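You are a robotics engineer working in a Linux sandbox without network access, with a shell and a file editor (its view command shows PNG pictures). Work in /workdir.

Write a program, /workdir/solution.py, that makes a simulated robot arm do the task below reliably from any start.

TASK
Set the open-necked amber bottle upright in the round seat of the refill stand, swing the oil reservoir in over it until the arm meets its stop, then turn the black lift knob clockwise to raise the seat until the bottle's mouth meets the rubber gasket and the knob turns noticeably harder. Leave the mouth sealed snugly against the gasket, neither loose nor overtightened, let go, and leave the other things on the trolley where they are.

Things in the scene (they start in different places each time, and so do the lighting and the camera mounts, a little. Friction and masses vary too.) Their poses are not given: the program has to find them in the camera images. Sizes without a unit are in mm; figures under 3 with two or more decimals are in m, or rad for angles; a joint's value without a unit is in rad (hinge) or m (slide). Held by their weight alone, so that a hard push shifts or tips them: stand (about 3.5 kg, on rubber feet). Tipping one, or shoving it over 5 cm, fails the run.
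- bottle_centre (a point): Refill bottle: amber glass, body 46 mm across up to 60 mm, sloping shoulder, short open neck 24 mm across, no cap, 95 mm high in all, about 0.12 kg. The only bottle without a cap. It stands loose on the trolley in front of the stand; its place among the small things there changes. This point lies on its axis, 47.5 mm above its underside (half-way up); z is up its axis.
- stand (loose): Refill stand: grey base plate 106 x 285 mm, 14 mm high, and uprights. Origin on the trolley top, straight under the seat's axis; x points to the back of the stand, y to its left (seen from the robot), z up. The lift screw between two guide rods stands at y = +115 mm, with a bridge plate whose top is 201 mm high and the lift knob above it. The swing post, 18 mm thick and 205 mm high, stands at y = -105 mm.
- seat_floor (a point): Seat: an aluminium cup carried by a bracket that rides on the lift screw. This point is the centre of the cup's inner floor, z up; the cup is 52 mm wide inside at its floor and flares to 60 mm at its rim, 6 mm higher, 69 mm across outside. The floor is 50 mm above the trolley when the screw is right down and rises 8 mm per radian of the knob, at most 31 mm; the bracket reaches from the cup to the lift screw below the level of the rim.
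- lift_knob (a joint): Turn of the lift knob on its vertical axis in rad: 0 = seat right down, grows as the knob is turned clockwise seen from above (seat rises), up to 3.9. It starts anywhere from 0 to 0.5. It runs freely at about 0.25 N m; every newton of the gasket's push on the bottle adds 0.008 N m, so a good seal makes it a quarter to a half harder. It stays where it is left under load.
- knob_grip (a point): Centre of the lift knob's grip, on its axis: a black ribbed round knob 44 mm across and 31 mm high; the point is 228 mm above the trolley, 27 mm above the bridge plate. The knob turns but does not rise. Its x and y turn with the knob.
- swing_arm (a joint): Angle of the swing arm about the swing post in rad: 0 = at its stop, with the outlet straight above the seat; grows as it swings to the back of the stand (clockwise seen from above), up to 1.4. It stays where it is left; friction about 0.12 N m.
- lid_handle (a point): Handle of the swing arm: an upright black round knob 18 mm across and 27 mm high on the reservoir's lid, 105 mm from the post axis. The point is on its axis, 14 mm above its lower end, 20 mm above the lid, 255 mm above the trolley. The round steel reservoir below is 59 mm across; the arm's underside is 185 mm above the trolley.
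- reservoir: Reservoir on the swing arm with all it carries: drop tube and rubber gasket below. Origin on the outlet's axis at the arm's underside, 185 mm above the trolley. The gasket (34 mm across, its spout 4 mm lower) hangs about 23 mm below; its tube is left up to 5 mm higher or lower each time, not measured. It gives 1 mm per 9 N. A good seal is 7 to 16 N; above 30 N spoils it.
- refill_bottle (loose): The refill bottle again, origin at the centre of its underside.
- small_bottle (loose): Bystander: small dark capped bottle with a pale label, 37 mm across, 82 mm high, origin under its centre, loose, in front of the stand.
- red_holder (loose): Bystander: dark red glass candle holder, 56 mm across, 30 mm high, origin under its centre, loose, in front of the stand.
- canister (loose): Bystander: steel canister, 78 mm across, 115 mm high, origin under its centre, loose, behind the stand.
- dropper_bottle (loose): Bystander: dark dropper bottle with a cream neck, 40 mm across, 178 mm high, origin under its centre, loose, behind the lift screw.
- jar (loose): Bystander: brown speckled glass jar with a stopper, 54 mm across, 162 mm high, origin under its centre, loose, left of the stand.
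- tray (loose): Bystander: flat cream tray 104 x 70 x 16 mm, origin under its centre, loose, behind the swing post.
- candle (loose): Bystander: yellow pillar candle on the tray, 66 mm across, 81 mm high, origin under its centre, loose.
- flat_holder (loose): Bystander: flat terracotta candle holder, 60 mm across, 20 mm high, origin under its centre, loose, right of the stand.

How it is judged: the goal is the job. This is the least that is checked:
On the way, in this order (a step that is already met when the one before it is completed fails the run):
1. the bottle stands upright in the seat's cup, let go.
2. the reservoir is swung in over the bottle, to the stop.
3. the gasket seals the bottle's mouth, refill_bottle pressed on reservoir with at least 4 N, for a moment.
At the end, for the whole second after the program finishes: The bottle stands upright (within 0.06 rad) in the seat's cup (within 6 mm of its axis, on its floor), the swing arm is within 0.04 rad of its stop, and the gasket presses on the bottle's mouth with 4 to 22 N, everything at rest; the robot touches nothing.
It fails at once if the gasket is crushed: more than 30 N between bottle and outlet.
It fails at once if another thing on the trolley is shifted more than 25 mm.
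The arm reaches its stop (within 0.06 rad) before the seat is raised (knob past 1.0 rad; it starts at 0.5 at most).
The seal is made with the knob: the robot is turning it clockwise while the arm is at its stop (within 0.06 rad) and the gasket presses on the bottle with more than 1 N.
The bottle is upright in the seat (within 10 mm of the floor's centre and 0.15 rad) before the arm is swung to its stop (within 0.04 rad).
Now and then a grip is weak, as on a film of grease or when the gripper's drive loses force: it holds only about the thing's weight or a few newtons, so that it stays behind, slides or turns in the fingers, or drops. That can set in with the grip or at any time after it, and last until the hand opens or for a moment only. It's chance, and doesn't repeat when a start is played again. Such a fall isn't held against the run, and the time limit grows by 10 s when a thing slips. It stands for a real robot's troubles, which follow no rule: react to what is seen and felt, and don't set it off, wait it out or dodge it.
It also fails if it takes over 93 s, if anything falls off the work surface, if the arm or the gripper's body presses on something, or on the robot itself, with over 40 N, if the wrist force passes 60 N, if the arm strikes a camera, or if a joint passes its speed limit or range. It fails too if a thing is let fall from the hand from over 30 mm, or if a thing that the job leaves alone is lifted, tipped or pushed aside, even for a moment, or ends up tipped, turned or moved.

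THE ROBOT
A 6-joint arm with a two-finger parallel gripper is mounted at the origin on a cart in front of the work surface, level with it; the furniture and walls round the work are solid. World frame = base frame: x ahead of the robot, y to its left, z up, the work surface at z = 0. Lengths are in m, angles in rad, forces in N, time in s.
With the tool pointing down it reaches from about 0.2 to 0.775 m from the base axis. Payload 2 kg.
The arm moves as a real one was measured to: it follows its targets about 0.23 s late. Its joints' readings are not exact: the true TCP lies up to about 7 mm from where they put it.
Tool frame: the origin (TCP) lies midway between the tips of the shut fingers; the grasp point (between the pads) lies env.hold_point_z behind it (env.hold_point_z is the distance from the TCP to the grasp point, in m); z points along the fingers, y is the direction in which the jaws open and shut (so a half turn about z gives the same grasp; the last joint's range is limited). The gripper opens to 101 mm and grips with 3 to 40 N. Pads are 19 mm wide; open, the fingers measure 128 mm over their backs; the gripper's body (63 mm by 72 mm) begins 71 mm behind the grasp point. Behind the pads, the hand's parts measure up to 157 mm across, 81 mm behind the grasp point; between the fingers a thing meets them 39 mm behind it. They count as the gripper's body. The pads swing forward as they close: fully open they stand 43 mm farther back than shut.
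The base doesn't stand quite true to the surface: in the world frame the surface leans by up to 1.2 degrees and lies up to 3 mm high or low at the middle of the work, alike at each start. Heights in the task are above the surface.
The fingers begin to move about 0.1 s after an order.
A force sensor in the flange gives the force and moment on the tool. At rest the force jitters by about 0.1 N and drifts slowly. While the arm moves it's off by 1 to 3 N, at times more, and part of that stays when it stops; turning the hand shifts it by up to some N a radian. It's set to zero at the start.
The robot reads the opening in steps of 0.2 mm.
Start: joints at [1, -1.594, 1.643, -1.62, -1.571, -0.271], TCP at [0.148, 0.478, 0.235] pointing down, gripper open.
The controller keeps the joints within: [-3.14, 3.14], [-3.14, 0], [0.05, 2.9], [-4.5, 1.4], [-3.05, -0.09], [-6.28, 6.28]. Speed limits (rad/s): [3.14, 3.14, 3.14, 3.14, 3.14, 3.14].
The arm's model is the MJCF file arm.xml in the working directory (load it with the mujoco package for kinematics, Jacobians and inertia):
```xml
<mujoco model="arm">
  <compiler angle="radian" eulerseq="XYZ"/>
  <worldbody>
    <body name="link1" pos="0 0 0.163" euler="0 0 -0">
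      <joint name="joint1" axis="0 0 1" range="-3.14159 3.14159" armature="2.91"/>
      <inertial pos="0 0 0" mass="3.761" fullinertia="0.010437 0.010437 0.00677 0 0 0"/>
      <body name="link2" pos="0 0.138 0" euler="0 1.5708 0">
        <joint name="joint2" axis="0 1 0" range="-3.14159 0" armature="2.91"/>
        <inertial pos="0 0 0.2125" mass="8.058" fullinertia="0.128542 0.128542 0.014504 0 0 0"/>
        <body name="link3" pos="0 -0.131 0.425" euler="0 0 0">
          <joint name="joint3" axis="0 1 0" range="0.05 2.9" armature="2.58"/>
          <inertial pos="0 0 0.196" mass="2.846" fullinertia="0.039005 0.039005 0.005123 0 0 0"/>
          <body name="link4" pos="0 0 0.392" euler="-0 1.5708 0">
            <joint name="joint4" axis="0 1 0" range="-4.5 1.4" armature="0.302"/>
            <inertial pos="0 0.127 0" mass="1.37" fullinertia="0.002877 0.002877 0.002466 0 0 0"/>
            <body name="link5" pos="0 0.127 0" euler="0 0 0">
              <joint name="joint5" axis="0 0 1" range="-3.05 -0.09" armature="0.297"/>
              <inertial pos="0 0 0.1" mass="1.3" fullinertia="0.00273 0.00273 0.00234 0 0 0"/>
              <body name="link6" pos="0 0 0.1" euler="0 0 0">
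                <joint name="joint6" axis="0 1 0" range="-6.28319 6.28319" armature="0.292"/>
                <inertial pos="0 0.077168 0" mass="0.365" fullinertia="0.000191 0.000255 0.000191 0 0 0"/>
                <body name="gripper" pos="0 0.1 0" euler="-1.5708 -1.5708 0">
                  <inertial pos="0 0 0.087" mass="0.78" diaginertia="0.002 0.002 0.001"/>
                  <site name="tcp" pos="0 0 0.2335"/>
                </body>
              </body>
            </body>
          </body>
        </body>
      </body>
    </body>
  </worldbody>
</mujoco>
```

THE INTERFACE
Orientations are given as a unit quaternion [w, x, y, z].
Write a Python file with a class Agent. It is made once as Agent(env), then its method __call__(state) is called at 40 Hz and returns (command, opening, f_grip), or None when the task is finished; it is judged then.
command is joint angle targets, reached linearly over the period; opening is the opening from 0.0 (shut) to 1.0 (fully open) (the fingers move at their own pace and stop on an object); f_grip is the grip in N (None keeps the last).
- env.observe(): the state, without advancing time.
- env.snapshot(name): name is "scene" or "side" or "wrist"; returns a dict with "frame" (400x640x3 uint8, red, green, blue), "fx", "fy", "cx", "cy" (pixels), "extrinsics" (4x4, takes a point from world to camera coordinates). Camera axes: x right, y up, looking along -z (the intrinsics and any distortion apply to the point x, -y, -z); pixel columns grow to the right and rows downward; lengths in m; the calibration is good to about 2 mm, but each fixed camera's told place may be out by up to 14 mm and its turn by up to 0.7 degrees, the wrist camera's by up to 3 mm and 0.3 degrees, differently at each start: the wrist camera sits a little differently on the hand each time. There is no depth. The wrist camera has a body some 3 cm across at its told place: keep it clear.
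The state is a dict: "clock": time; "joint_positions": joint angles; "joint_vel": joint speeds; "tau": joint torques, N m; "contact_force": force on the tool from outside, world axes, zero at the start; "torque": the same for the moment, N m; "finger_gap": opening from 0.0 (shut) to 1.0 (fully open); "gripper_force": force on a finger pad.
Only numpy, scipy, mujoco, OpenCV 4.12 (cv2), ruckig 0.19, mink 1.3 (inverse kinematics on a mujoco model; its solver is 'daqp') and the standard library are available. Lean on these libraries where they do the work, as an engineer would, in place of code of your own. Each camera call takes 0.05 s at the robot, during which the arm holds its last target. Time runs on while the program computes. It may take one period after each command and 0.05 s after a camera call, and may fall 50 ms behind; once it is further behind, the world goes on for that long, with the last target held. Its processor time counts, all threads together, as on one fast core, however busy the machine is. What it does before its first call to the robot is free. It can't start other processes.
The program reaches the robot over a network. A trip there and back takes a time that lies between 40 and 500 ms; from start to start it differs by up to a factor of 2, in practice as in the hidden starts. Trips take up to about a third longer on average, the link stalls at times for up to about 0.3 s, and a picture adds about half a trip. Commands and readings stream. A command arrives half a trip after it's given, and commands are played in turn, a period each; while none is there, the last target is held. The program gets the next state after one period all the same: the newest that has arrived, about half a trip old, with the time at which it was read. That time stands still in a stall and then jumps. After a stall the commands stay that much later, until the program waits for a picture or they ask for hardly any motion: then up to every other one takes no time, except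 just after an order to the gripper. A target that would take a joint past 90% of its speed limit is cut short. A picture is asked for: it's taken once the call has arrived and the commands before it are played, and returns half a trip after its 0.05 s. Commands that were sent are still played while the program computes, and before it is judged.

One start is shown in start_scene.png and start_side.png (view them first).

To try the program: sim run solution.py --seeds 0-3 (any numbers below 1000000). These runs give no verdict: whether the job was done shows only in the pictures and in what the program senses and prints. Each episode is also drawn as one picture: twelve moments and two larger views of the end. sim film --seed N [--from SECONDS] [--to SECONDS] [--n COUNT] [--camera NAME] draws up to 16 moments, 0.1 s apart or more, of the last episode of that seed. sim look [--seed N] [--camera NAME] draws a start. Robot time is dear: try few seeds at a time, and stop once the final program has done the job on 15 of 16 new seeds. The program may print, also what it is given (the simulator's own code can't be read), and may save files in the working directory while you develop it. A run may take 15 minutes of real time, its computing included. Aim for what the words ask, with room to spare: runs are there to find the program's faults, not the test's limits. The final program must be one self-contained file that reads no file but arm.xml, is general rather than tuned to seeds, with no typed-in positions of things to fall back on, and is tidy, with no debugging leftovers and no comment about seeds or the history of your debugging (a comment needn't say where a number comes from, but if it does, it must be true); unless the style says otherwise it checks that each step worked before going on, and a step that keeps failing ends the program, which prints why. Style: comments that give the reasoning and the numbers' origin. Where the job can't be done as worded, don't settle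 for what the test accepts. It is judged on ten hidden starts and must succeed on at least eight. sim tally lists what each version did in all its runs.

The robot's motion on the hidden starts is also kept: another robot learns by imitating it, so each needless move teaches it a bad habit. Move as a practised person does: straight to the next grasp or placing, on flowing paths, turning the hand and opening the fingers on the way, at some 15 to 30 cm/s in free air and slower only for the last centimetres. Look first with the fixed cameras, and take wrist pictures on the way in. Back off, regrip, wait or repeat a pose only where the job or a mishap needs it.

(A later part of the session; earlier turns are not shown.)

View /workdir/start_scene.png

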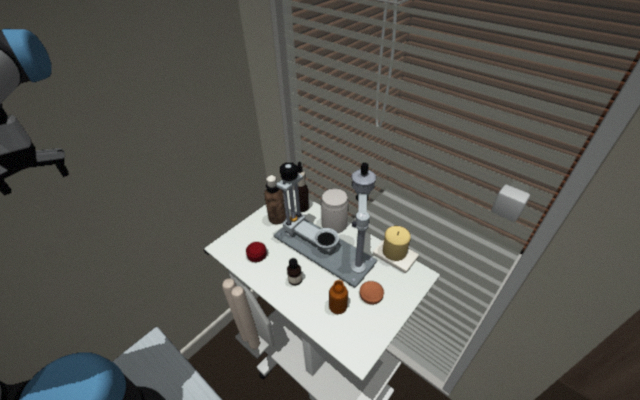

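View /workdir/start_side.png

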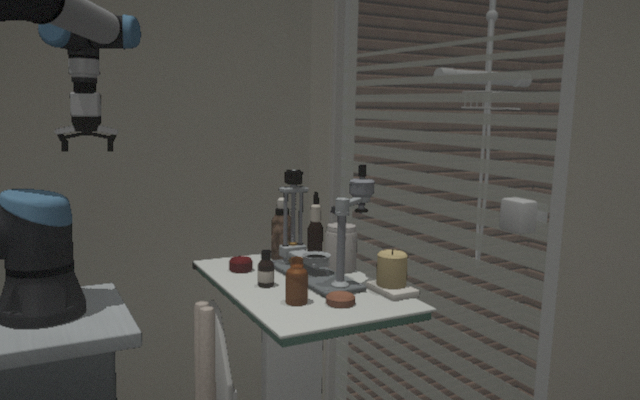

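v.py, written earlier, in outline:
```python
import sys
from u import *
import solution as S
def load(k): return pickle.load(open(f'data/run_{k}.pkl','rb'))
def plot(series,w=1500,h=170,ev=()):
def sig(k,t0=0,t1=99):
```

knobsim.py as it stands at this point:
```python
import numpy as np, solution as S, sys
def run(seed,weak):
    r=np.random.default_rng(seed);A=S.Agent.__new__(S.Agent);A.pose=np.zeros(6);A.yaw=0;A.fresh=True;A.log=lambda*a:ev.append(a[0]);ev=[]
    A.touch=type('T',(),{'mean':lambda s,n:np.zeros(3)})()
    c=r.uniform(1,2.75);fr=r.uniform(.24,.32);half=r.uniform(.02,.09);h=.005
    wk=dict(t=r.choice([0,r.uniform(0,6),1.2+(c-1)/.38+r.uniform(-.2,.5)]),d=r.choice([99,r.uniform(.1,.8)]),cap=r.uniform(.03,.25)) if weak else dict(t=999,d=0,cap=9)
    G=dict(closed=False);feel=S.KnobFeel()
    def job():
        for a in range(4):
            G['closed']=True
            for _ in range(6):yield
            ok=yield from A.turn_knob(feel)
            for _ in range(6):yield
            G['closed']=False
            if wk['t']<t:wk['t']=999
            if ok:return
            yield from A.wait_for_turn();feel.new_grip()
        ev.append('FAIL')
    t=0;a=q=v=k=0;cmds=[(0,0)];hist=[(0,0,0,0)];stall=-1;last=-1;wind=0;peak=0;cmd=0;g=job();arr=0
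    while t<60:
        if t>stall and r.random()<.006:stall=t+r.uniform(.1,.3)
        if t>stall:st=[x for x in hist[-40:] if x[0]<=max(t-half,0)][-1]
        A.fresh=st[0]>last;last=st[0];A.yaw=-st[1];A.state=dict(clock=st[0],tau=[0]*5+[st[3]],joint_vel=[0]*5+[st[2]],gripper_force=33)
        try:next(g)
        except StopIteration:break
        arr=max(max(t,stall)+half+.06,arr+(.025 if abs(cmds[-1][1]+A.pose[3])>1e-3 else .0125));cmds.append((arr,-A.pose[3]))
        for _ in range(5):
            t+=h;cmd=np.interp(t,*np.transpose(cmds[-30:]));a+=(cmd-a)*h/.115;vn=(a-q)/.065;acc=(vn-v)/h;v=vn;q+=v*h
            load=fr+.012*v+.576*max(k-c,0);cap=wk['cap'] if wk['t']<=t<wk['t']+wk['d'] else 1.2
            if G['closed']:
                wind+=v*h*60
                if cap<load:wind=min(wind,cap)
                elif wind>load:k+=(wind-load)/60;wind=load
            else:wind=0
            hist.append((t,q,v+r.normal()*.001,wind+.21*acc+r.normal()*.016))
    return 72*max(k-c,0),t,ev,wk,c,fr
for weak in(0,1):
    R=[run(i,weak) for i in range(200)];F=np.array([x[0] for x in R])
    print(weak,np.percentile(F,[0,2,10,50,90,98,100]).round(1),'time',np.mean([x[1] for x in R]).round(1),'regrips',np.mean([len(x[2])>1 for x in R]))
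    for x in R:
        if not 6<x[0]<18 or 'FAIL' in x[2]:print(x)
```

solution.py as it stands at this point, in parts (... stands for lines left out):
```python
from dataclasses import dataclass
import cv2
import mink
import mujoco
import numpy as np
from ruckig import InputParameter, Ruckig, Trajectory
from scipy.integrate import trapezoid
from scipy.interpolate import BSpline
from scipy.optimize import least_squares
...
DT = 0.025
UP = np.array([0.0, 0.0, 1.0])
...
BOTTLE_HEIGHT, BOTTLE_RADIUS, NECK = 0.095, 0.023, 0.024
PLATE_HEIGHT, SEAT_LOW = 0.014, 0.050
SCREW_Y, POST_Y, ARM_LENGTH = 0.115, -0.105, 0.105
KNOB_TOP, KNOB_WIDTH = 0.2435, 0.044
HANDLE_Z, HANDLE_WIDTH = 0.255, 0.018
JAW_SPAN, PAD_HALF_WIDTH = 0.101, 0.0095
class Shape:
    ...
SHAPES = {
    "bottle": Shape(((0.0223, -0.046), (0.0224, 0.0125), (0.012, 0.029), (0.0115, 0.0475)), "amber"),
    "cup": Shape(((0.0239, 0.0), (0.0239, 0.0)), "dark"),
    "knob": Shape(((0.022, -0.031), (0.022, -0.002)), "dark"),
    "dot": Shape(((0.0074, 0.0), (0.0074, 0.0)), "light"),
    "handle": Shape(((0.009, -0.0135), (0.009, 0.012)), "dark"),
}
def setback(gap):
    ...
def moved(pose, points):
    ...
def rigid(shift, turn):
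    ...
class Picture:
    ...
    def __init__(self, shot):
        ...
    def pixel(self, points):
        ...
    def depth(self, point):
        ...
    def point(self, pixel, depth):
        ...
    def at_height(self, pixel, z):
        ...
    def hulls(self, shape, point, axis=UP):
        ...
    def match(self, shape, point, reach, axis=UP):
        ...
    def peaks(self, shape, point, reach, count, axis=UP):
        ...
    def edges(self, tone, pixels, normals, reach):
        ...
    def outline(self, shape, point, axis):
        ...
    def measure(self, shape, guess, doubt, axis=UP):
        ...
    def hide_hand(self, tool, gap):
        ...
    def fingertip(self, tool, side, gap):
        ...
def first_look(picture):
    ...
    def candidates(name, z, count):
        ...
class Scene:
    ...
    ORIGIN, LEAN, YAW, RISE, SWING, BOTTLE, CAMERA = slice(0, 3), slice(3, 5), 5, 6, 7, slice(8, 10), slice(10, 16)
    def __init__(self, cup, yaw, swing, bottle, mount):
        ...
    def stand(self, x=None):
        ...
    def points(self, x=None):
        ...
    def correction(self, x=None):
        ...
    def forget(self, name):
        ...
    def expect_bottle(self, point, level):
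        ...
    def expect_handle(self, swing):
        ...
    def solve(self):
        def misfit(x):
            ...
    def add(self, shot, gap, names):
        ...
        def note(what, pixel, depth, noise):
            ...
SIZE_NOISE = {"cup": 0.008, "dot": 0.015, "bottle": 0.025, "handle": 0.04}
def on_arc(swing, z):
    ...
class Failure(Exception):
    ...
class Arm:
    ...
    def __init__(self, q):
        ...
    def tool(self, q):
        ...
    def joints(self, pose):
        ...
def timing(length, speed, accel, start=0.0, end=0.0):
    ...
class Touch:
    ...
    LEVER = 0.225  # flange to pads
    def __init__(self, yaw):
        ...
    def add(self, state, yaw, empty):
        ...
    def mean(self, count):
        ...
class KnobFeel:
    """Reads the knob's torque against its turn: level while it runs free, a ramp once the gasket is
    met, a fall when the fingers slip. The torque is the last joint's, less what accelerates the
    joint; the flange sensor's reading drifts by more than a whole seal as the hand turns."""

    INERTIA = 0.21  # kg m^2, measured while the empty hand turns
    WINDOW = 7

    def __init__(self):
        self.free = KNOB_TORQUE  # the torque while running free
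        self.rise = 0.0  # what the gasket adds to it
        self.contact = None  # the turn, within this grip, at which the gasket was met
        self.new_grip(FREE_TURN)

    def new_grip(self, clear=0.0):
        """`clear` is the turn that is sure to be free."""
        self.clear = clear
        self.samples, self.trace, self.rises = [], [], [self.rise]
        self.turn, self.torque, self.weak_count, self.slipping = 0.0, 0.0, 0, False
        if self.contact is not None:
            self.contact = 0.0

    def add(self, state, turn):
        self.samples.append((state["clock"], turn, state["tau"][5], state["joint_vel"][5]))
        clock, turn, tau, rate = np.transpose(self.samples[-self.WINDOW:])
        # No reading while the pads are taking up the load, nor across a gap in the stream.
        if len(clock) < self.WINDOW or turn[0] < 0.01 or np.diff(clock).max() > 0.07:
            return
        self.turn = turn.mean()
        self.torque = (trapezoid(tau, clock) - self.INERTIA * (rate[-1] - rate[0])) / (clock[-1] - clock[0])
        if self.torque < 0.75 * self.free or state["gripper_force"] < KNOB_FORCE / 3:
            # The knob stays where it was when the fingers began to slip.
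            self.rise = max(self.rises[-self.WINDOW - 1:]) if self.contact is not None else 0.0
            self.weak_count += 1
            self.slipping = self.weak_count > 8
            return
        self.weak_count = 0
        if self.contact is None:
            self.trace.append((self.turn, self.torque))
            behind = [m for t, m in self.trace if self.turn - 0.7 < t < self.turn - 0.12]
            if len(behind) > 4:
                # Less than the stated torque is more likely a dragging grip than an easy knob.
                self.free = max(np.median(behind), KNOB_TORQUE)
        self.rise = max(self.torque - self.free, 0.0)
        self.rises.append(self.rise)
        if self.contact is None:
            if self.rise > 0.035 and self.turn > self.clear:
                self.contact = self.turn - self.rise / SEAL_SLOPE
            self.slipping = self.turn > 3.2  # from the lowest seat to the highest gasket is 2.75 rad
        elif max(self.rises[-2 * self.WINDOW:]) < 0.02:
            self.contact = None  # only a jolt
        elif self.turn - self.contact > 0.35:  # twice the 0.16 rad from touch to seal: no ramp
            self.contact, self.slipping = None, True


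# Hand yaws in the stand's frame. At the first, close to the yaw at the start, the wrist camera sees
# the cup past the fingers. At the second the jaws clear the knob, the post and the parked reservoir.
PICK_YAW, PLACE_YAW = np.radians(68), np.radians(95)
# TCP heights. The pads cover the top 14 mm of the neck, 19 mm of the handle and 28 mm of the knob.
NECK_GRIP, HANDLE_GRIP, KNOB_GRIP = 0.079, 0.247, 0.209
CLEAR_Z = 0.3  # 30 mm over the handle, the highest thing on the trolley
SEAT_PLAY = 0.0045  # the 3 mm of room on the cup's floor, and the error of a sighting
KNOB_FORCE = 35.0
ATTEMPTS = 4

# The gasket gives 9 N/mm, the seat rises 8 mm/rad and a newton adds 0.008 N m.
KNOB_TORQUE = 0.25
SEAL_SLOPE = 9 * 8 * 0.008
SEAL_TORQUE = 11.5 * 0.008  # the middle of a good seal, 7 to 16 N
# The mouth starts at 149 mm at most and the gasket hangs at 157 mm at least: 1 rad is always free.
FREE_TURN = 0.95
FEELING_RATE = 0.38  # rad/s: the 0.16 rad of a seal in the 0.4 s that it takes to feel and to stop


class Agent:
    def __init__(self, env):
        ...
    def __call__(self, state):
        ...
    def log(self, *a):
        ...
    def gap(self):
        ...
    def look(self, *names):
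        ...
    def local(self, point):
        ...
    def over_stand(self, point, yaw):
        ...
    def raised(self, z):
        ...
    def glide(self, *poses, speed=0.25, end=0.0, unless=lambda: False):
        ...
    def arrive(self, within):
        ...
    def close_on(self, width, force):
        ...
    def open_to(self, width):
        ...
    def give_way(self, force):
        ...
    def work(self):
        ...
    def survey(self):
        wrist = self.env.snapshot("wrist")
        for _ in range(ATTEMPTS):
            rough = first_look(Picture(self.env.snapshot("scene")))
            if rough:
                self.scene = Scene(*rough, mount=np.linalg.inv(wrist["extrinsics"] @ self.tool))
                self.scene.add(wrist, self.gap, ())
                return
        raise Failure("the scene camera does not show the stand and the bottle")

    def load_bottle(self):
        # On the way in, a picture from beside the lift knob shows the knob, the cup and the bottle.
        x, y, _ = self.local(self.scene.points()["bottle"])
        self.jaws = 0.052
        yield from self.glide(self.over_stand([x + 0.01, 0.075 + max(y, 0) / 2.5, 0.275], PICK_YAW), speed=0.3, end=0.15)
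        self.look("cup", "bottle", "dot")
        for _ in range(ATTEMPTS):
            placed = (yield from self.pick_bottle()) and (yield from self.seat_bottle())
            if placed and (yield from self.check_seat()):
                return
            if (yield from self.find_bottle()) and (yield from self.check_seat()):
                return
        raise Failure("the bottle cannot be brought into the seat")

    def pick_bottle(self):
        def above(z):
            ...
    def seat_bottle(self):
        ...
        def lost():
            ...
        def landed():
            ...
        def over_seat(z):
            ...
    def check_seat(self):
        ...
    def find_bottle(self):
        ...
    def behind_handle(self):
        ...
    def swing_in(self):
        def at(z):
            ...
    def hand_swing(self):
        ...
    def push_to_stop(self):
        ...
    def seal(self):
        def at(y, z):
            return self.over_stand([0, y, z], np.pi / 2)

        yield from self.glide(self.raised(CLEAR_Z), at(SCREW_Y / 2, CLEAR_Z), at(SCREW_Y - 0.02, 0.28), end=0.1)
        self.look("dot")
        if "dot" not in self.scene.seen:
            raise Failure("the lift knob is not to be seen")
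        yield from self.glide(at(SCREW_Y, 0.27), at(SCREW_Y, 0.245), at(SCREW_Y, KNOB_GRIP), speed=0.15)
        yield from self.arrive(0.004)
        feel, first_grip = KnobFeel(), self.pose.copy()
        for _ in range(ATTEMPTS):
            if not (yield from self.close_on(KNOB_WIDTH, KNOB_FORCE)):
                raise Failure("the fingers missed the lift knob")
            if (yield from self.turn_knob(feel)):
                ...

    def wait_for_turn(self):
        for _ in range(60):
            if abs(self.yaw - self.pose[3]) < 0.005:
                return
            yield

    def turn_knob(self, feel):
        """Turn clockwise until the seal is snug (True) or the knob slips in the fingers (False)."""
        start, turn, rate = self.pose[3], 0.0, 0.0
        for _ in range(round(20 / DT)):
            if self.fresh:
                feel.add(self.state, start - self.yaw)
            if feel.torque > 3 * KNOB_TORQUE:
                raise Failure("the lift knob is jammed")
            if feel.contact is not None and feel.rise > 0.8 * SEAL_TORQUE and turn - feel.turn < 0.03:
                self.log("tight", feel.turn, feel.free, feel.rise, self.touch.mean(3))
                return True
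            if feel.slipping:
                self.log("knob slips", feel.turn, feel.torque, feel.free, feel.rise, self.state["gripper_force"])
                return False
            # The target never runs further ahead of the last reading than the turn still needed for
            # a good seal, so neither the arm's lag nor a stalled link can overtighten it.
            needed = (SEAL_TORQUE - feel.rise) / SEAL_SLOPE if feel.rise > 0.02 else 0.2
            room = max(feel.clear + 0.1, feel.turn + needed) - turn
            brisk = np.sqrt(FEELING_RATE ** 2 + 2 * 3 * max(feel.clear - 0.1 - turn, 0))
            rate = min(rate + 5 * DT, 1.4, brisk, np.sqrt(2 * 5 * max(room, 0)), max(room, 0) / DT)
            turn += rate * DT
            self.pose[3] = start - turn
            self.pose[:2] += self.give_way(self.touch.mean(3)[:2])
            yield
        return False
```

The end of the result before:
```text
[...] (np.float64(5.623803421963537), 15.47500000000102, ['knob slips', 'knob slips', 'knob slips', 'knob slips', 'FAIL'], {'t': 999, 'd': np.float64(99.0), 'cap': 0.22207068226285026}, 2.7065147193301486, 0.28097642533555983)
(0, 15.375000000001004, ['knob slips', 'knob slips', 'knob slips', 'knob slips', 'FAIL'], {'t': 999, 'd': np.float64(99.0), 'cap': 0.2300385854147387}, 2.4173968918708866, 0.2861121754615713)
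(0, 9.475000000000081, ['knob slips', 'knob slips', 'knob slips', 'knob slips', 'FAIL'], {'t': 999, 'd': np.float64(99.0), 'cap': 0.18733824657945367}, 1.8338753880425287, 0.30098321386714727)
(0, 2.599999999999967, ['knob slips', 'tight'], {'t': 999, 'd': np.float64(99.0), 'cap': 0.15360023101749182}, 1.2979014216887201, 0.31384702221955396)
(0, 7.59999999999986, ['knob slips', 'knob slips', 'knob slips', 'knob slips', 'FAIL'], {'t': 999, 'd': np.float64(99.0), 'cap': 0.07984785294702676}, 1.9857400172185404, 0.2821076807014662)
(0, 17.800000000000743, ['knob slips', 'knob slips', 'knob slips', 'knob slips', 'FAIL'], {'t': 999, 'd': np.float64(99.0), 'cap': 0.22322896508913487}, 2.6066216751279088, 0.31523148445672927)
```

```bash
cd /workdir; python - <<'E'
s=open('ctl.py').read()
def rep(a,b,new):
    global s
    i=s.index(a);j=s.index(b,i) if b else len(s);s=s[:i]+new+s[j:]
rep('''    def __init__(self):
        self.free = KNOB''','# Hand yaws','''    def __init__(self):
        self.start_over()
        self.new_grip()

    def start_over(self):
        self.advance = 0.0  # the turn made with a sound grip
        self.trace = []  # (advance, torque) before the gasket is met
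        self.free = self.highest = 0.0  # the torque while running free, now and at most
        self.rise = 0.0  # what the gasket adds to it
        self.contact = None  # the advance at which the gasket was met

    def new_grip(self):
        self.samples, self.rises = [], [self.rise]
        self.turn, self.torque, self.weak_count, self.slipping = 0.0, 0.0, 0, False

    def add(self, state, turn):
        self.samples.append((state["clock"], turn, state["tau"][5], state["joint_vel"][5]))
        clock, turn, tau, rate = np.transpose(self.samples[-self.WINDOW:])
        # No reading while the pads are taking up the load, nor across a gap in the stream.
        if len(clock) < self.WINDOW or turn[0] < 0.01 or np.diff(clock).max() > 0.07:
            return
        step, self.turn = turn.mean() - self.turn, turn.mean()
        self.torque = (trapezoid(tau, clock) - self.INERTIA * (rate[-1] - rate[0])) / (clock[-1] - clock[0])
        if self.torque < max(0.7 * KNOB_TORQUE, 0.8 * self.highest) or state["gripper_force"] < KNOB_FORCE / 3:
            # The knob stays as tight as it was when the fingers began to slip.
            self.rise = max(self.rises[-self.WINDOW - 1:])
            self.weak_count += 1
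            self.slipping = self.weak_count > 8
            return
        self.weak_count = 0
        self.advance += step
        if self.contact is None:
            self.trace.append((self.advance, self.torque))
            behind = [m for a, m in self.trace if 0.12 < self.advance - a < 0.5]
            if len(behind) > 4:
                # A level below an earlier one, or below the stated one, hints at a dragging grip.
                level = np.median(behind)
                self.highest = max(self.highest, level)
                self.free = max(level, self.highest - 0.02, KNOB_TORQUE)
        self.rise = max(self.torque - self.free, 0.0) if self.free and self.advance > 0.35 else 0.0
        self.rises.append(self.rise)
        if self.contact is None:
            if self.rise > 0.035:
                self.contact = self.advance - self.rise / SEAL_SLOPE
            elif self.advance > 3.3:  # from the lowest seat to the highest gasket is only 2.75 rad
                self.start_over()
                self.slipping = True
        elif self.advance - self.contact > 0.4:  # touch to seal is 0.16 rad, so that was no ramp
            self.contact, self.trace = None, [(a + 0.0, self.torque) for a, _ in self.trace]
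        elif max(self.rises[-2 * self.WINDOW:]) < 0.02:  # only a jolt
            self.contact = None


''')
s=s.replace('''        if self.contact is None:
            self.trace.append((self.advance, self.torque))
            behind''','''        self.trace.append((self.advance, self.torque))
        if self.contact is None:
            behind''').replace("self.contact, self.trace = None, [(a + 0.0, self.torque) for a, _ in self.trace]","self.contact = None").replace("  # (advance, torque) before the gasket is met","  # (advance, torque)")
s=s.replace('''        elif self.advance - self.contact > 0.4:  # touch to seal is 0.16 rad, so that was no ramp
            self.contact = None
        elif max(self.rises[-2 * self.WINDOW:]) < 0.02:  # only a jolt
            self.contact = None
''','''        elif self.advance - self.contact > 0.45 or max(self.rises[-2 * self.WINDOW:]) < 0.02:
            self.contact = None  # from touch to seal is 0.16 rad: that was a step or a jolt, not the ramp
''')
s=s.replace("(SEAL_TORQUE - feel.rise) / SEAL_SLOPE if feel.rise > 0.02 else 0.2","(SEAL_TORQUE - (feel.rise if feel.rise > 0.012 else 0)) / SEAL_SLOPE")
s=s.replace("feel.clear","clear").replace("def turn_knob(self, feel):","def turn_knob(self, feel, clear):").replace("self.turn_knob(feel)","self.turn_knob(feel, FREE_TURN if attempt == 0 else 0.0)").replace('''        for _ in range(ATTEMPTS):
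            if not (yield from self.close_on(KNOB''','''        for attempt in range(ATTEMPTS):
            if not (yield from self.close_on(KNOB''')
s=s.replace('''or the knob slips in the fingers (False)."""''','''or the knob slips in the fingers (False).
        The first `clear` radians are sure to be free and are turned briskly."""''').replace("max(clear + 0.1,","max(clear + 0.12,")
open('ctl.py','w').write(s)
E
cat per.py ctl.py > solution.py; sed -i 's/A.turn_knob(feel)/A.turn_knob(feel,S.FREE_TURN if a==0 else 0)/; s/range(200)/range(300)/' knobsim.py; python knobsim.py
```

```text
Traceback (most recent call last):
  File "/workdir/knobsim.py", line 38, in <module>
    R=[run(i,weak) for i in range(300)];F=np.array([x[0] for x in R])
       ~~~^^^^^^^^
  File "/workdir/knobsim.py", line 23, in run
    A.fresh=st[0]>last;last=st[0];A.yaw=-st[1];A.state=dict(clock=st[0],tau=[0]*5+[st[3]],joint_vel=[0]*5+[st[2]],gripper_force=33)
            ^^
UnboundLocalError: cannot access local variable 'st' where it is not associated with a value
```

```bash
cd /workdir; sed -i 's/g=job();arr=0/g=job();arr=0;st=hist[0]/' knobsim.py; python knobsim.py
```

```text
0 [10.5 11.3 11.9 12.8 13.9 14.5 15.1] time 5.7 regrips 0.0
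1 [10.9 11.3 11.8 12.7 13.8 15.  31.3] time 7.4 regrips 0.6966666666666667
(np.float64(20.259450961589984), 6.474999999999884, ['knob slips', 'tight'], {'t': 999, 'd': np.float64(99.0), 'cap': 0.24906598682218617}, 1.6349948364832385, 0.2874573808135786)
(np.float64(26.483539314851612), 11.375000000000378, ['knob slips', 'tight'], {'t': 999, 'd': np.float64(99.0), 'cap': 0.247706982017481}, 2.134937858950451, 0.27821508554574914)
(np.float64(31.25935118798374), 11.32500000000037, ['knob slips', 'tight'], {'t': 999, 'd': np.float64(99.0), 'cap': 0.24312409952793085}, 1.2689073729165825, 0.25354426407671743)
```

```bash
cd /workdir; python - <<'E'
s=open('ctl.py').read()
s=s.replace('''        self.start_over()
        self.new_grip()

    def start_over(self):
''','').replace('''the gasket was met

    def new_grip''','''the gasket was met
        self.new_grip()

    def new_grip''').replace('''            elif self.advance > 3.3:  # from the lowest seat to the highest gasket is only 2.75 rad
                self.start_over()
                self.slipping = True
''','''            self.slipping = self.turn > 3.2  # from the lowest seat to the highest gasket is 2.75 rad
''').replace("SEAL_TORQUE = 11.5 * 0.008  # the middle of a good seal, 7 to 16 N","SEAL_TORQUE = 10.5 * 0.008  # ends near the middle of a good seal, 7 to 16 N, as the arm runs on a little")
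open('ctl.py','w').write(s)
E
cat per.py ctl.py > solution.py; python knobsim.py; cat solution.py tail.py > dev.py; sim run dev.py --seeds 5,12-16 | grep -v look
```

```text
0 [ 9.1 10.2 10.9 11.9 13.  13.7 14.1] time 5.8 regrips 0.0
1 [ 0.   0.  10.8 11.8 12.8 14.1 21.2] time 7.5 regrips 0.7
(0, 12.02500000000048, ['knob slips', 'tight'], {'t': 999, 'd': np.float64(99.0), 'cap': 0.24398315266452525}, 2.0285575276661376, 0.30608529345590685)
(0, 10.125000000000183, ['knob slips', 'tight'], {'t': 999, 'd': np.float64(99.0), 'cap': 0.2426838774974742}, 2.411080141025617, 0.31884186449407403)
(0, 11.600000000000414, ['knob slips', 'tight'], {'t': 999, 'd': np.float64(99.0), 'cap': 0.20121686786955906}, 1.9475488879338876, 0.31306459732461067)
(np.float64(21.243779872397315), 7.849999999999855, ['knob slips', 'tight'], {'t': 999, 'd': np.float64(0.12332348919894599), 'cap': 0.04076235501347604}, 2.179978460013209, 0.2745848995464691)
(0, 11.775000000000441, ['knob slips', 'tight'], {'t': 999, 'd': np.float64(99.0), 'cap': 0.23418822016162125}, 2.6287068780940457, 0.31500495334415457)
(0, 10.025000000000167, ['knob slips', 'tight'], {'t': 999, 'd': np.float64(99.0), 'cap': 0.23687319194970355}, 1.010808132945154, 0.315340648593252)
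(0, 12.275000000000519, ['knob slips', 'tight'], {'t': 999, 'd': np.float64(99.0), 'cap': 0.22322896508913487}, 2.6066216751279088, 0.31523148445672927)
(0, 11.500000000000398, ['knob slips', 'tight'], {'t': 999, 'd': np.float64(99.0), 'cap': 0.2407519658191791}, 2.2529692195298487, 0.3191378209120722)
seed 5: ran (21.46 s)
  peaks (forces smoothed over 0.04 s; joint_speed as a share of its limit): {'wrist_N': 12.19, 'joint_speed': 0.53}
  printed:
    key 96486
    4.84 closed 0.0228 10.9748
    7.47 down [-0.0001 -0.      0.1317] 0.131 [-0.4717 -0.704   1.3745] -1.6667 0.0228
    9.21 seated [-0.0009  0.0001 -0.    ]
    10.68 closed 0.0174 7.9864
    12.73 stop -0.0051 3.1732 0.0005
    15.42 closed 0.043 32.6828
    19.11 tight 1.6437 0.2874 0.0891 [0.4114 1.09   3.8908]
seed 12: ran (24.02 s)
  peaks (forces smoothed over 0.04 s; joint_speed as a share of its limit): {'wrist_N': 13.86, 'joint_speed': 0.53}
  printed:
    key 53562
    5.14 closed 0.0238 11.6478
    8.32 down [ 0.0001 -0.      0.1299] 0.1309 [0.4655 0.0502 3.7561] -0.9517 0.0238
    10.04 seated [-0.0006  0.0001 -0.    ]
    11.46 closed 0.0175 7.9655
    13.39 stop -0.003 3.5252 0.0002
    15.98 closed 0.043 32.8634
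    21.65 tight 2.4433 0.2879 0.0697 [1.2864 0.496  4.3543]
seed 13: ran (21.12 s)
  peaks (forces smoothed over 0.04 s; joint_speed as a share of its limit): {'wrist_N': 11.34, 'joint_speed': 0.54}
  printed:
    key 40537
    4.82 closed 0.0238 10.8921
    7.62 down [-0.     -0.      0.1325] 0.1311 [-0.6195 -0.8152  2.4838] -0.9233 0.0238
    9.43 seated [0.0003 0.0004 0.    ]
    10.76 closed 0.0174 7.9592
    12.96 stop -0.0036 3.3516 -0.0001
    15.70 closed 0.043 32.5541
    18.80 tight 1.4123 0.2865 0.0845 [0.1004 0.6573 4.365 ]
seed 14: ran (24.41 s)
  peaks (forces smoothed over 0.04 s; joint_speed as a share of its limit): {'wrist_N': 13.75, 'joint_speed': 0.54}
  printed:
    key 03640
    4.67 closed 0.0231 11.7495
    7.54 down [ 0.0001 -0.      0.1297] 0.1311 [-0.0039 -0.4318  4.078 ] -1.5451 0.0231
    9.39 seated [ 0.0003 -0.0002  0.    ]
    10.82 closed 0.0174 8.2154
    12.97 stop -0.0038 3.1948 0.0003
    15.57 closed 0.043 32.8745
    22.07 tight 2.3823 0.2905 0.0786 [0.9544 0.5823 3.727 ]
seed 15: ran (16.32 s)
  peaks (forces smoothed over 0.04 s; joint_speed as a share of its limit): {'wrist_N': 16.7, 'joint_speed': 0.53}
  printed:
    key 64063
    4.67 closed 0.0233 12.0929
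    6.97 down [-0.0001 -0.      0.1349] 0.1308 [-0.7916  0.0844  4.2362] -0.3428 0.0233
    8.77 seated [-0.0019  0.      0.    ]
    10.45 closed 0.0175 7.8935
    13.62 stop -0.0291 3.3128 -0.0007
    Stopped: the lift knob is not to be seen
seed 16: ran (24.82 s)
  peaks (forces smoothed over 0.04 s; joint_speed as a share of its limit): {'wrist_N': 12.77, 'joint_speed': 0.54}
  printed:
    key 12106
    5.14 closed 0.0236 10.7464
    8.53 down [ 0.0001 -0.0001  0.1294] 0.131 [-0.9663 -0.558   3.7475] -1.6196 0.0236
    10.41 seated [ 0.0005 -0.0008  0.    ]
    11.95 closed 0.0174 8.2502
    14.18 stop -0.0063 3.3612 0.0007
    16.75 closed 0.043 32.6271
    22.48 tight 2.4028 0.2883 0.0826 [1.2358 0.2292 3.1374]
seed 5 drawn, picture: /workdir/pics/film_38_5.png
seed 12 drawn, picture: /workdir/pics/film_38_12.png
seed 13 drawn, picture: /workdir/pics/film_38_13.png
seed 14 drawn, picture: /workdir/pics/film_38_14.png
seed 15 drawn, picture: /workdir/pics/film_38_15.png
seed 16 drawn, picture: /workdir/pics/film_38_16.png
6 run
```

```bash
cd /workdir; python v.py 64063; python -c "
from v import *
for e in load(64063)['ev']:print(e)"
```

View /workdir/pics/b.png

```text
(78, ('look', ('cup', 'bottle', 'dot'), {'cup'}, array([ 0.5783,  0.0041, -0.0081,  0.0001,  0.0001, -0.0806,  0.0015,  1.0608, -0.121 ,  0.0319])))
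(112, ('look', ('cup', 'bottle'), {'cup', 'bottle'}, array([ 0.5738,  0.0124, -0.0005, -0.0003, -0.0012, -0.0806,  0.002 ,  1.0608, -0.1196,  0.0343])))
(165, ('closed', 0.023296130952380954, 12.092927461112524))
(200, ('look', ('cup',), {'cup'}, array([ 0.5763,  0.011 , -0.0031, -0.0003, -0.0012, -0.0806,  0.0018,  1.0608, -0.1221,  0.0357])))
(251, ('down', array([-0.0001, -0.    ,  0.1349]), np.float64(0.13082078393286964), array([-0.7916,  0.0844,  4.2362]), np.float64(-0.34277259231797674), 0.023296130952380954))
(323, ('look', ('dot', 'handle'), {'handle'}, array([ 0.5765,  0.0109, -0.0038,  0.0014, -0.0024, -0.1508,  0.0019,  0.9677, -0.1222,  0.0359])))
(323, ('seated', array([-0.0019,  0.    ,  0.    ])))
(381, ('closed', 0.017549751984126984, 7.893518954515457))
(508, ('stop', np.float64(-0.029050706999958202), np.float64(3.3128473949497876), np.float64(-0.0006845478682681491)))
(551, ('look', ('dot',), set(), array([ 0.5764,  0.0108, -0.0038,  0.0014, -0.0024, -0.1509,  0.0019,  0.9674, -0.1222,  0.0359])))
```

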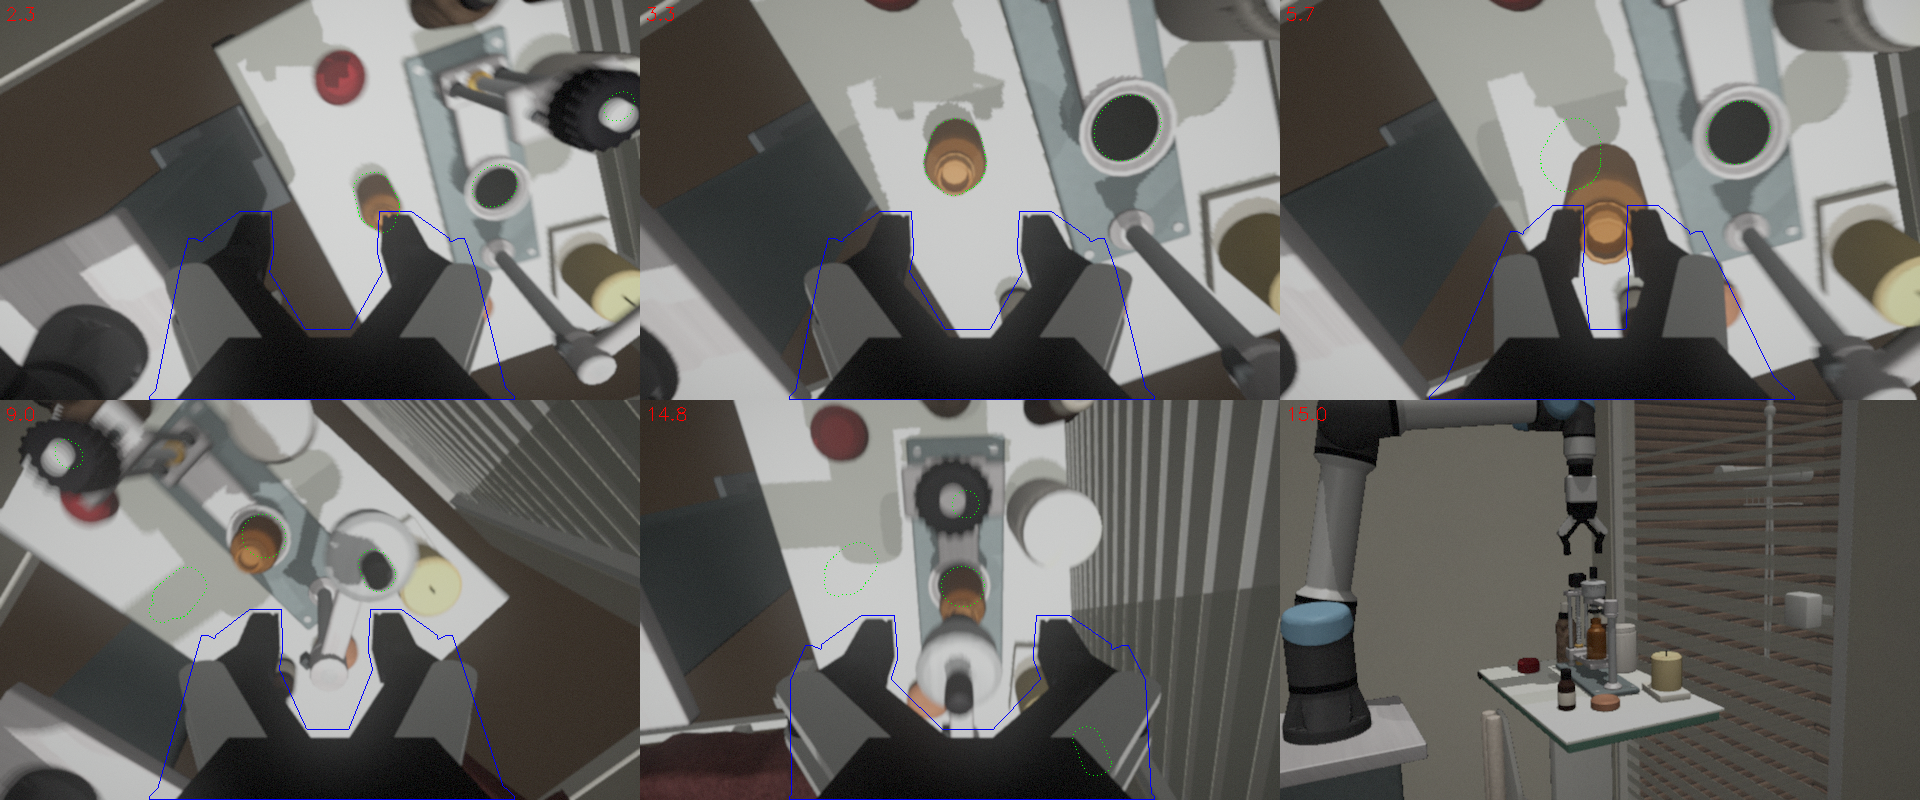

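```bash
cd /workdir; cat > t3.py <<'E'
from v import *
import glob
def vel(d,s,mount):
    # camera pose a little earlier, from the joint speeds either side of the picture
    v=(d['rec'][min(s['i'],len(d['rec'])-1)][0]['joint_vel']+s['state']['joint_vel'])/2;q=s['state']['joint_positions']
    return np.linalg.inv(fk(q+v*.01)@mount)@(fk(q)@mount)
for f in sorted(glob.glob('data/run_*.pkl')):
    d=pickle.load(open(f,'rb'));mount=np.linalg.inv(d['shots'][0]['extrinsics']@fk(d['shots'][0]['state']['joint_positions']))
    if f[9:14] not in '64063 96486 53562 40537 03640 12106 78520 58137'.split():continue
    print(f)
    sc=S.Scene(np.zeros(3),0,0,np.zeros(3),mount);sc.x=d['x'];W=[s for s in d['shots'][2:] if s['cam']=='wrist']
    for j,(s,names) in enumerate(zip(W,[('cup','bottle','dot'),('cup','bottle'),('cup',),('dot','handle'),('dot',)])):
        p=S.Picture(s);T=np.linalg.inv(mount@p.told);p.view=sc.correction()@p.told;p.hide_hand(T,s['state']['finger_gap']*.101);dV=vel(d,s,mount)
        for n in names:
            pt=sc.points()[n];p.dbg=None;r=p.measure(S.SHAPES[n],pt,.02);a=p.pixel(pt);v0=p.view;p.view=dV@v0;fl=p.pixel(pt)-a;p.view=v0
            if p.dbg is None and r is None: print('  ',j,n,'-',a.round());continue
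            if r is None: print('  ',j,n,'REJ',np.round(p.dbg[2:],2),fl.round(1));continue
            e=p.pixel(r)-a;print('  ',j,n,'err',e.round(1),'flow/10ms',fl.round(1),'lag ms',round(10*e@fl/(fl@fl),1),'size',round(p.depth(r)/p.depth(pt)-1,3),np.round(p.dbg[2:],2))
E
python t3.py
```

```text
data/run_03640.pkl
   0 cup err [-0.  -0.1] flow/10ms [-1.7 -1.4] lag ms 0.4 size 0.006 [0.69 1.  ]
   0 bottle - [385. 235.]
   0 dot err [0.4 0.5] flow/10ms [-3.3 -3. ] lag ms -1.3 size 0.024 [0.89 1.  ]
   1 cup err [0.  0.1] flow/10ms [ 1.  -0.3] lag ms -0.2 size -0.003 [0.75 1.  ]
   1 bottle err [-0.  0.] flow/10ms [-0.  0.] lag ms 3.1 size -0.006 [0.62 0.93]
   2 cup err [-0.  -0.2] flow/10ms [-1.9  0.7] lag ms -0.2 size -0.004 [0.7 1. ]
   3 dot err [-0.  -0.1] flow/10ms [-1.5  4.9] lag ms -0.2 size 0.009 [1.17 1.  ]
   3 handle err [0. 0.] flow/10ms [-2.5 -0.2] lag ms -0.0 size 0.063 [0.67 0.91]
   4 dot err [-0.3 -0.4] flow/10ms [0.1 3.2] lag ms -1.2 size 0.044 [0.64 1.  ]
data/run_12106.pkl
   0 cup err [ 0.2 -0.2] flow/10ms [-1.7 -1.4] lag ms 0.0 size 0.006 [0.7 1. ]
   0 bottle - [420. 331.]
   0 dot err [0.6 0.3] flow/10ms [-3.5 -3.1] lag ms -1.4 size 0.017 [0.95 1.  ]
   1 cup - [ 423. -138.]
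   1 bottle err [0. 0.] flow/10ms [-0.3 -0.5] lag ms -0.2 size 0.007 [0.57 0.84]
   2 cup err [-0.2  0. ] flow/10ms [-0.3  2.8] lag ms 0.2 size -0.001 [0.8  0.91]
   3 dot err [0.1 0.1] flow/10ms [-1.2  5.1] lag ms 0.1 size 0.003 [1.26 0.95]
   3 handle err [-0. -0.] flow/10ms [-2.7  0.1] lag ms 0.0 size 0.059 [0.6  0.98]
   4 dot err [-0.4 -0.6] flow/10ms [0.1 3.1] lag ms -1.9 size 0.022 [0.81 1.  ]
data/run_40537.pkl
   0 cup err [0.4 0. ] flow/10ms [-1.8 -1.3] lag ms -1.7 size 0.003 [0.87 1.  ]
   0 bottle - [417. 304.]
   0 dot - [643. 109.]
   1 cup - [467. -76.]
   1 bottle err [-0. -0.] flow/10ms [-0.2 -0.5] lag ms 0.4 size 0.006 [0.72 0.99]
   2 cup err [-0.3 -0.2] flow/10ms [-1.1  2.9] lag ms -0.2 size -0.011 [0.91 1.  ]
   3 dot err [ 0.  -0.1] flow/10ms [-2.   4.7] lag ms -0.1 size 0.004 [1.15 1.  ]
   3 handle err [-0.  0.] flow/10ms [-2.4 -0.3] lag ms 0.0 size 0.064 [0.7 1. ]
   4 dot err [-0.1  0.1] flow/10ms [0.1 2.7] lag ms 0.5 size 0.025 [0.9 1. ]
data/run_53562.pkl
   0 cup err [-0.  -0.1] flow/10ms [-1.8 -1.3] lag ms 0.3 size 0.014 [1.26 1.  ]
   0 bottle - [416. 318.]
   0 dot err [0.4 0.3] flow/10ms [-3.9 -2.8] lag ms -0.9 size 0.008 [1.38 1.  ]
   1 cup - [ 430. -130.]
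   1 bottle err [ 0. -0.] flow/10ms [-0.3 -0.9] lag ms 0.2 size 0.023 [0.99 0.95]
   2 cup err [-0.  0.] flow/10ms [-0.5  3.2] lag ms 0.0 size -0.001 [1.3  0.87]
   3 dot err [-0.1  0. ] flow/10ms [-2.8  4.3] lag ms 0.1 size 0.003 [1.41 1.  ]
   3 handle err [ 0. -0.] flow/10ms [-2.4 -0.5] lag ms 0.0 size 0.087 [1.17 1.  ]
   4 dot err [-0.2 -0.3] flow/10ms [0.1 3.2] lag ms -1.0 size 0.015 [1.29 1.  ]
data/run_58137.pkl
   0 cup err [0.  0.2] flow/10ms [-1.8 -1.2] lag ms -0.5 size 0.011 [1.16 1.  ]
   0 bottle err [0.2 0.3] flow/10ms [-2.1 -1.2] lag ms -1.4 size 0.025 [0.95 0.98]
   0 dot err [0.6 0. ] flow/10ms [-3.7 -2.3] lag ms -1.2 size 0.001 [0.98 0.66]
   1 cup err [ 0.2 -0.2] flow/10ms [1.2 0.9] lag ms 0.0 size -0.001 [1.22 1.  ]
   1 bottle err [-0.2 -0.2] flow/10ms [0.2 0.5] lag ms -5.4 size 0.007 [0.99 0.95]
   2 cup err [-0.2 -0.1] flow/10ms [-1.8 -1.2] lag ms 1.1 size -0.002 [1.19 1.  ]
   3 dot err [0.3 0.2] flow/10ms [-0.8  5. ] lag ms 0.4 size 0.002 [1.04 0.68]
   3 handle err [-0.  0.] flow/10ms [-2.6  0.2] lag ms 0.0 size 0.078 [1.09 1.  ]
   4 dot err [-0.4 -0.3] flow/10ms [0.1 3.2] lag ms -1.1 size 0.025 [1.08 1.  ]
data/run_64063.pkl
   0 cup err [1.2 2.6] flow/10ms [-1.9 -1.2] lag ms -10.8 size 0.059 [0.79 0.8 ]
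   0 bottle - [377. 203.]
   0 dot REJ [0.71 0.5 ] [-3.9 -2.5]
   1 cup err [-3.  -0.2] flow/10ms [ 1.  -0.1] lag ms -29.8 size -0.012 [1.02 1.  ]
   1 bottle err [-0. -0.] flow/10ms [-0.1  0.1] lag ms -0.3 size 0.013 [0.59 0.89]
   2 cup err [ 0.4 -0.5] flow/10ms [-1.9  0.1] lag ms -2.1 size 0.009 [0.91 0.96]
   3 dot REJ [0.6  0.54] [-2.8  4.4]
   3 handle err [-0.  0.] flow/10ms [-2.2 -0.4] lag ms 0.0 size 0.129 [0.67 0.96]
   4 dot REJ [0.56 0.38] [0.  3.2]
data/run_78520.pkl
   0 cup err [0.7 0.6] flow/10ms [-1.7 -1.4] lag ms -4.1 size 0.012 [0.74 1.  ]
   0 bottle - [420. 314.]
   0 dot err [0.4 1.3] flow/10ms [-3.5 -3. ] lag ms -2.5 size -0.023 [0.97 1.  ]
   1 cup - [443. -73.]
   1 bottle err [0. 0.] flow/10ms [-0.2 -0.6] lag ms -0.7 size 0.027 [0.51 0.74]
   2 cup err [-0.4 -0.6] flow/10ms [-0.7  3.1] lag ms -1.5 size 0.002 [0.85 1.  ]
   3 dot err [ 0.6 -0.9] flow/10ms [-1.5  4.8] lag ms -2.0 size -0.031 [0.73 1.  ]
   3 handle err [ 0. -0.] flow/10ms [-2.5 -0.2] lag ms -0.0 size 0.07 [0.6 1. ]
   4 dot err [-1.4 -1.7] flow/10ms [0.1 3.2] lag ms -5.3 size 0.01 [0.73 1.  ]
data/run_96486.pkl
   0 cup err [0.  0.3] flow/10ms [-1.8 -1.2] lag ms -0.8 size 0.012 [1.15 1.  ]
   0 bottle err [0. 0.] flow/10ms [-1.8 -1. ] lag ms -0.1 size 0.024 [0.64 0.72]
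   0 dot err [0.3 0.3] flow/10ms [-3.9 -2.5] lag ms -0.9 size 0.009 [1.29 1.  ]
   1 cup err [ 0.1 -0.1] flow/10ms [ 1.1 -0.1] lag ms 0.8 size -0.004 [1.21 1.  ]
   1 bottle err [-0.1 -0.1] flow/10ms [0.1 0.1] lag ms -6.4 size 0.017 [0.91 0.98]
   2 cup err [-0.1 -0.2] flow/10ms [-2.1  0.3] lag ms 0.5 size -0.002 [1.2 1. ]
   3 dot err [0.1 0.1] flow/10ms [-2.2  3.5] lag ms 0.1 size 0.008 [1.26 1.  ]
   3 handle err [ 0. -0.] flow/10ms [-1.8 -0.4] lag ms 0.0 size 0.094 [1.29 1.  ]
   4 dot err [-0.2 -0.4] flow/10ms [0.1 3.2] lag ms -1.2 size 0.022 [1.07 1.  ]
```

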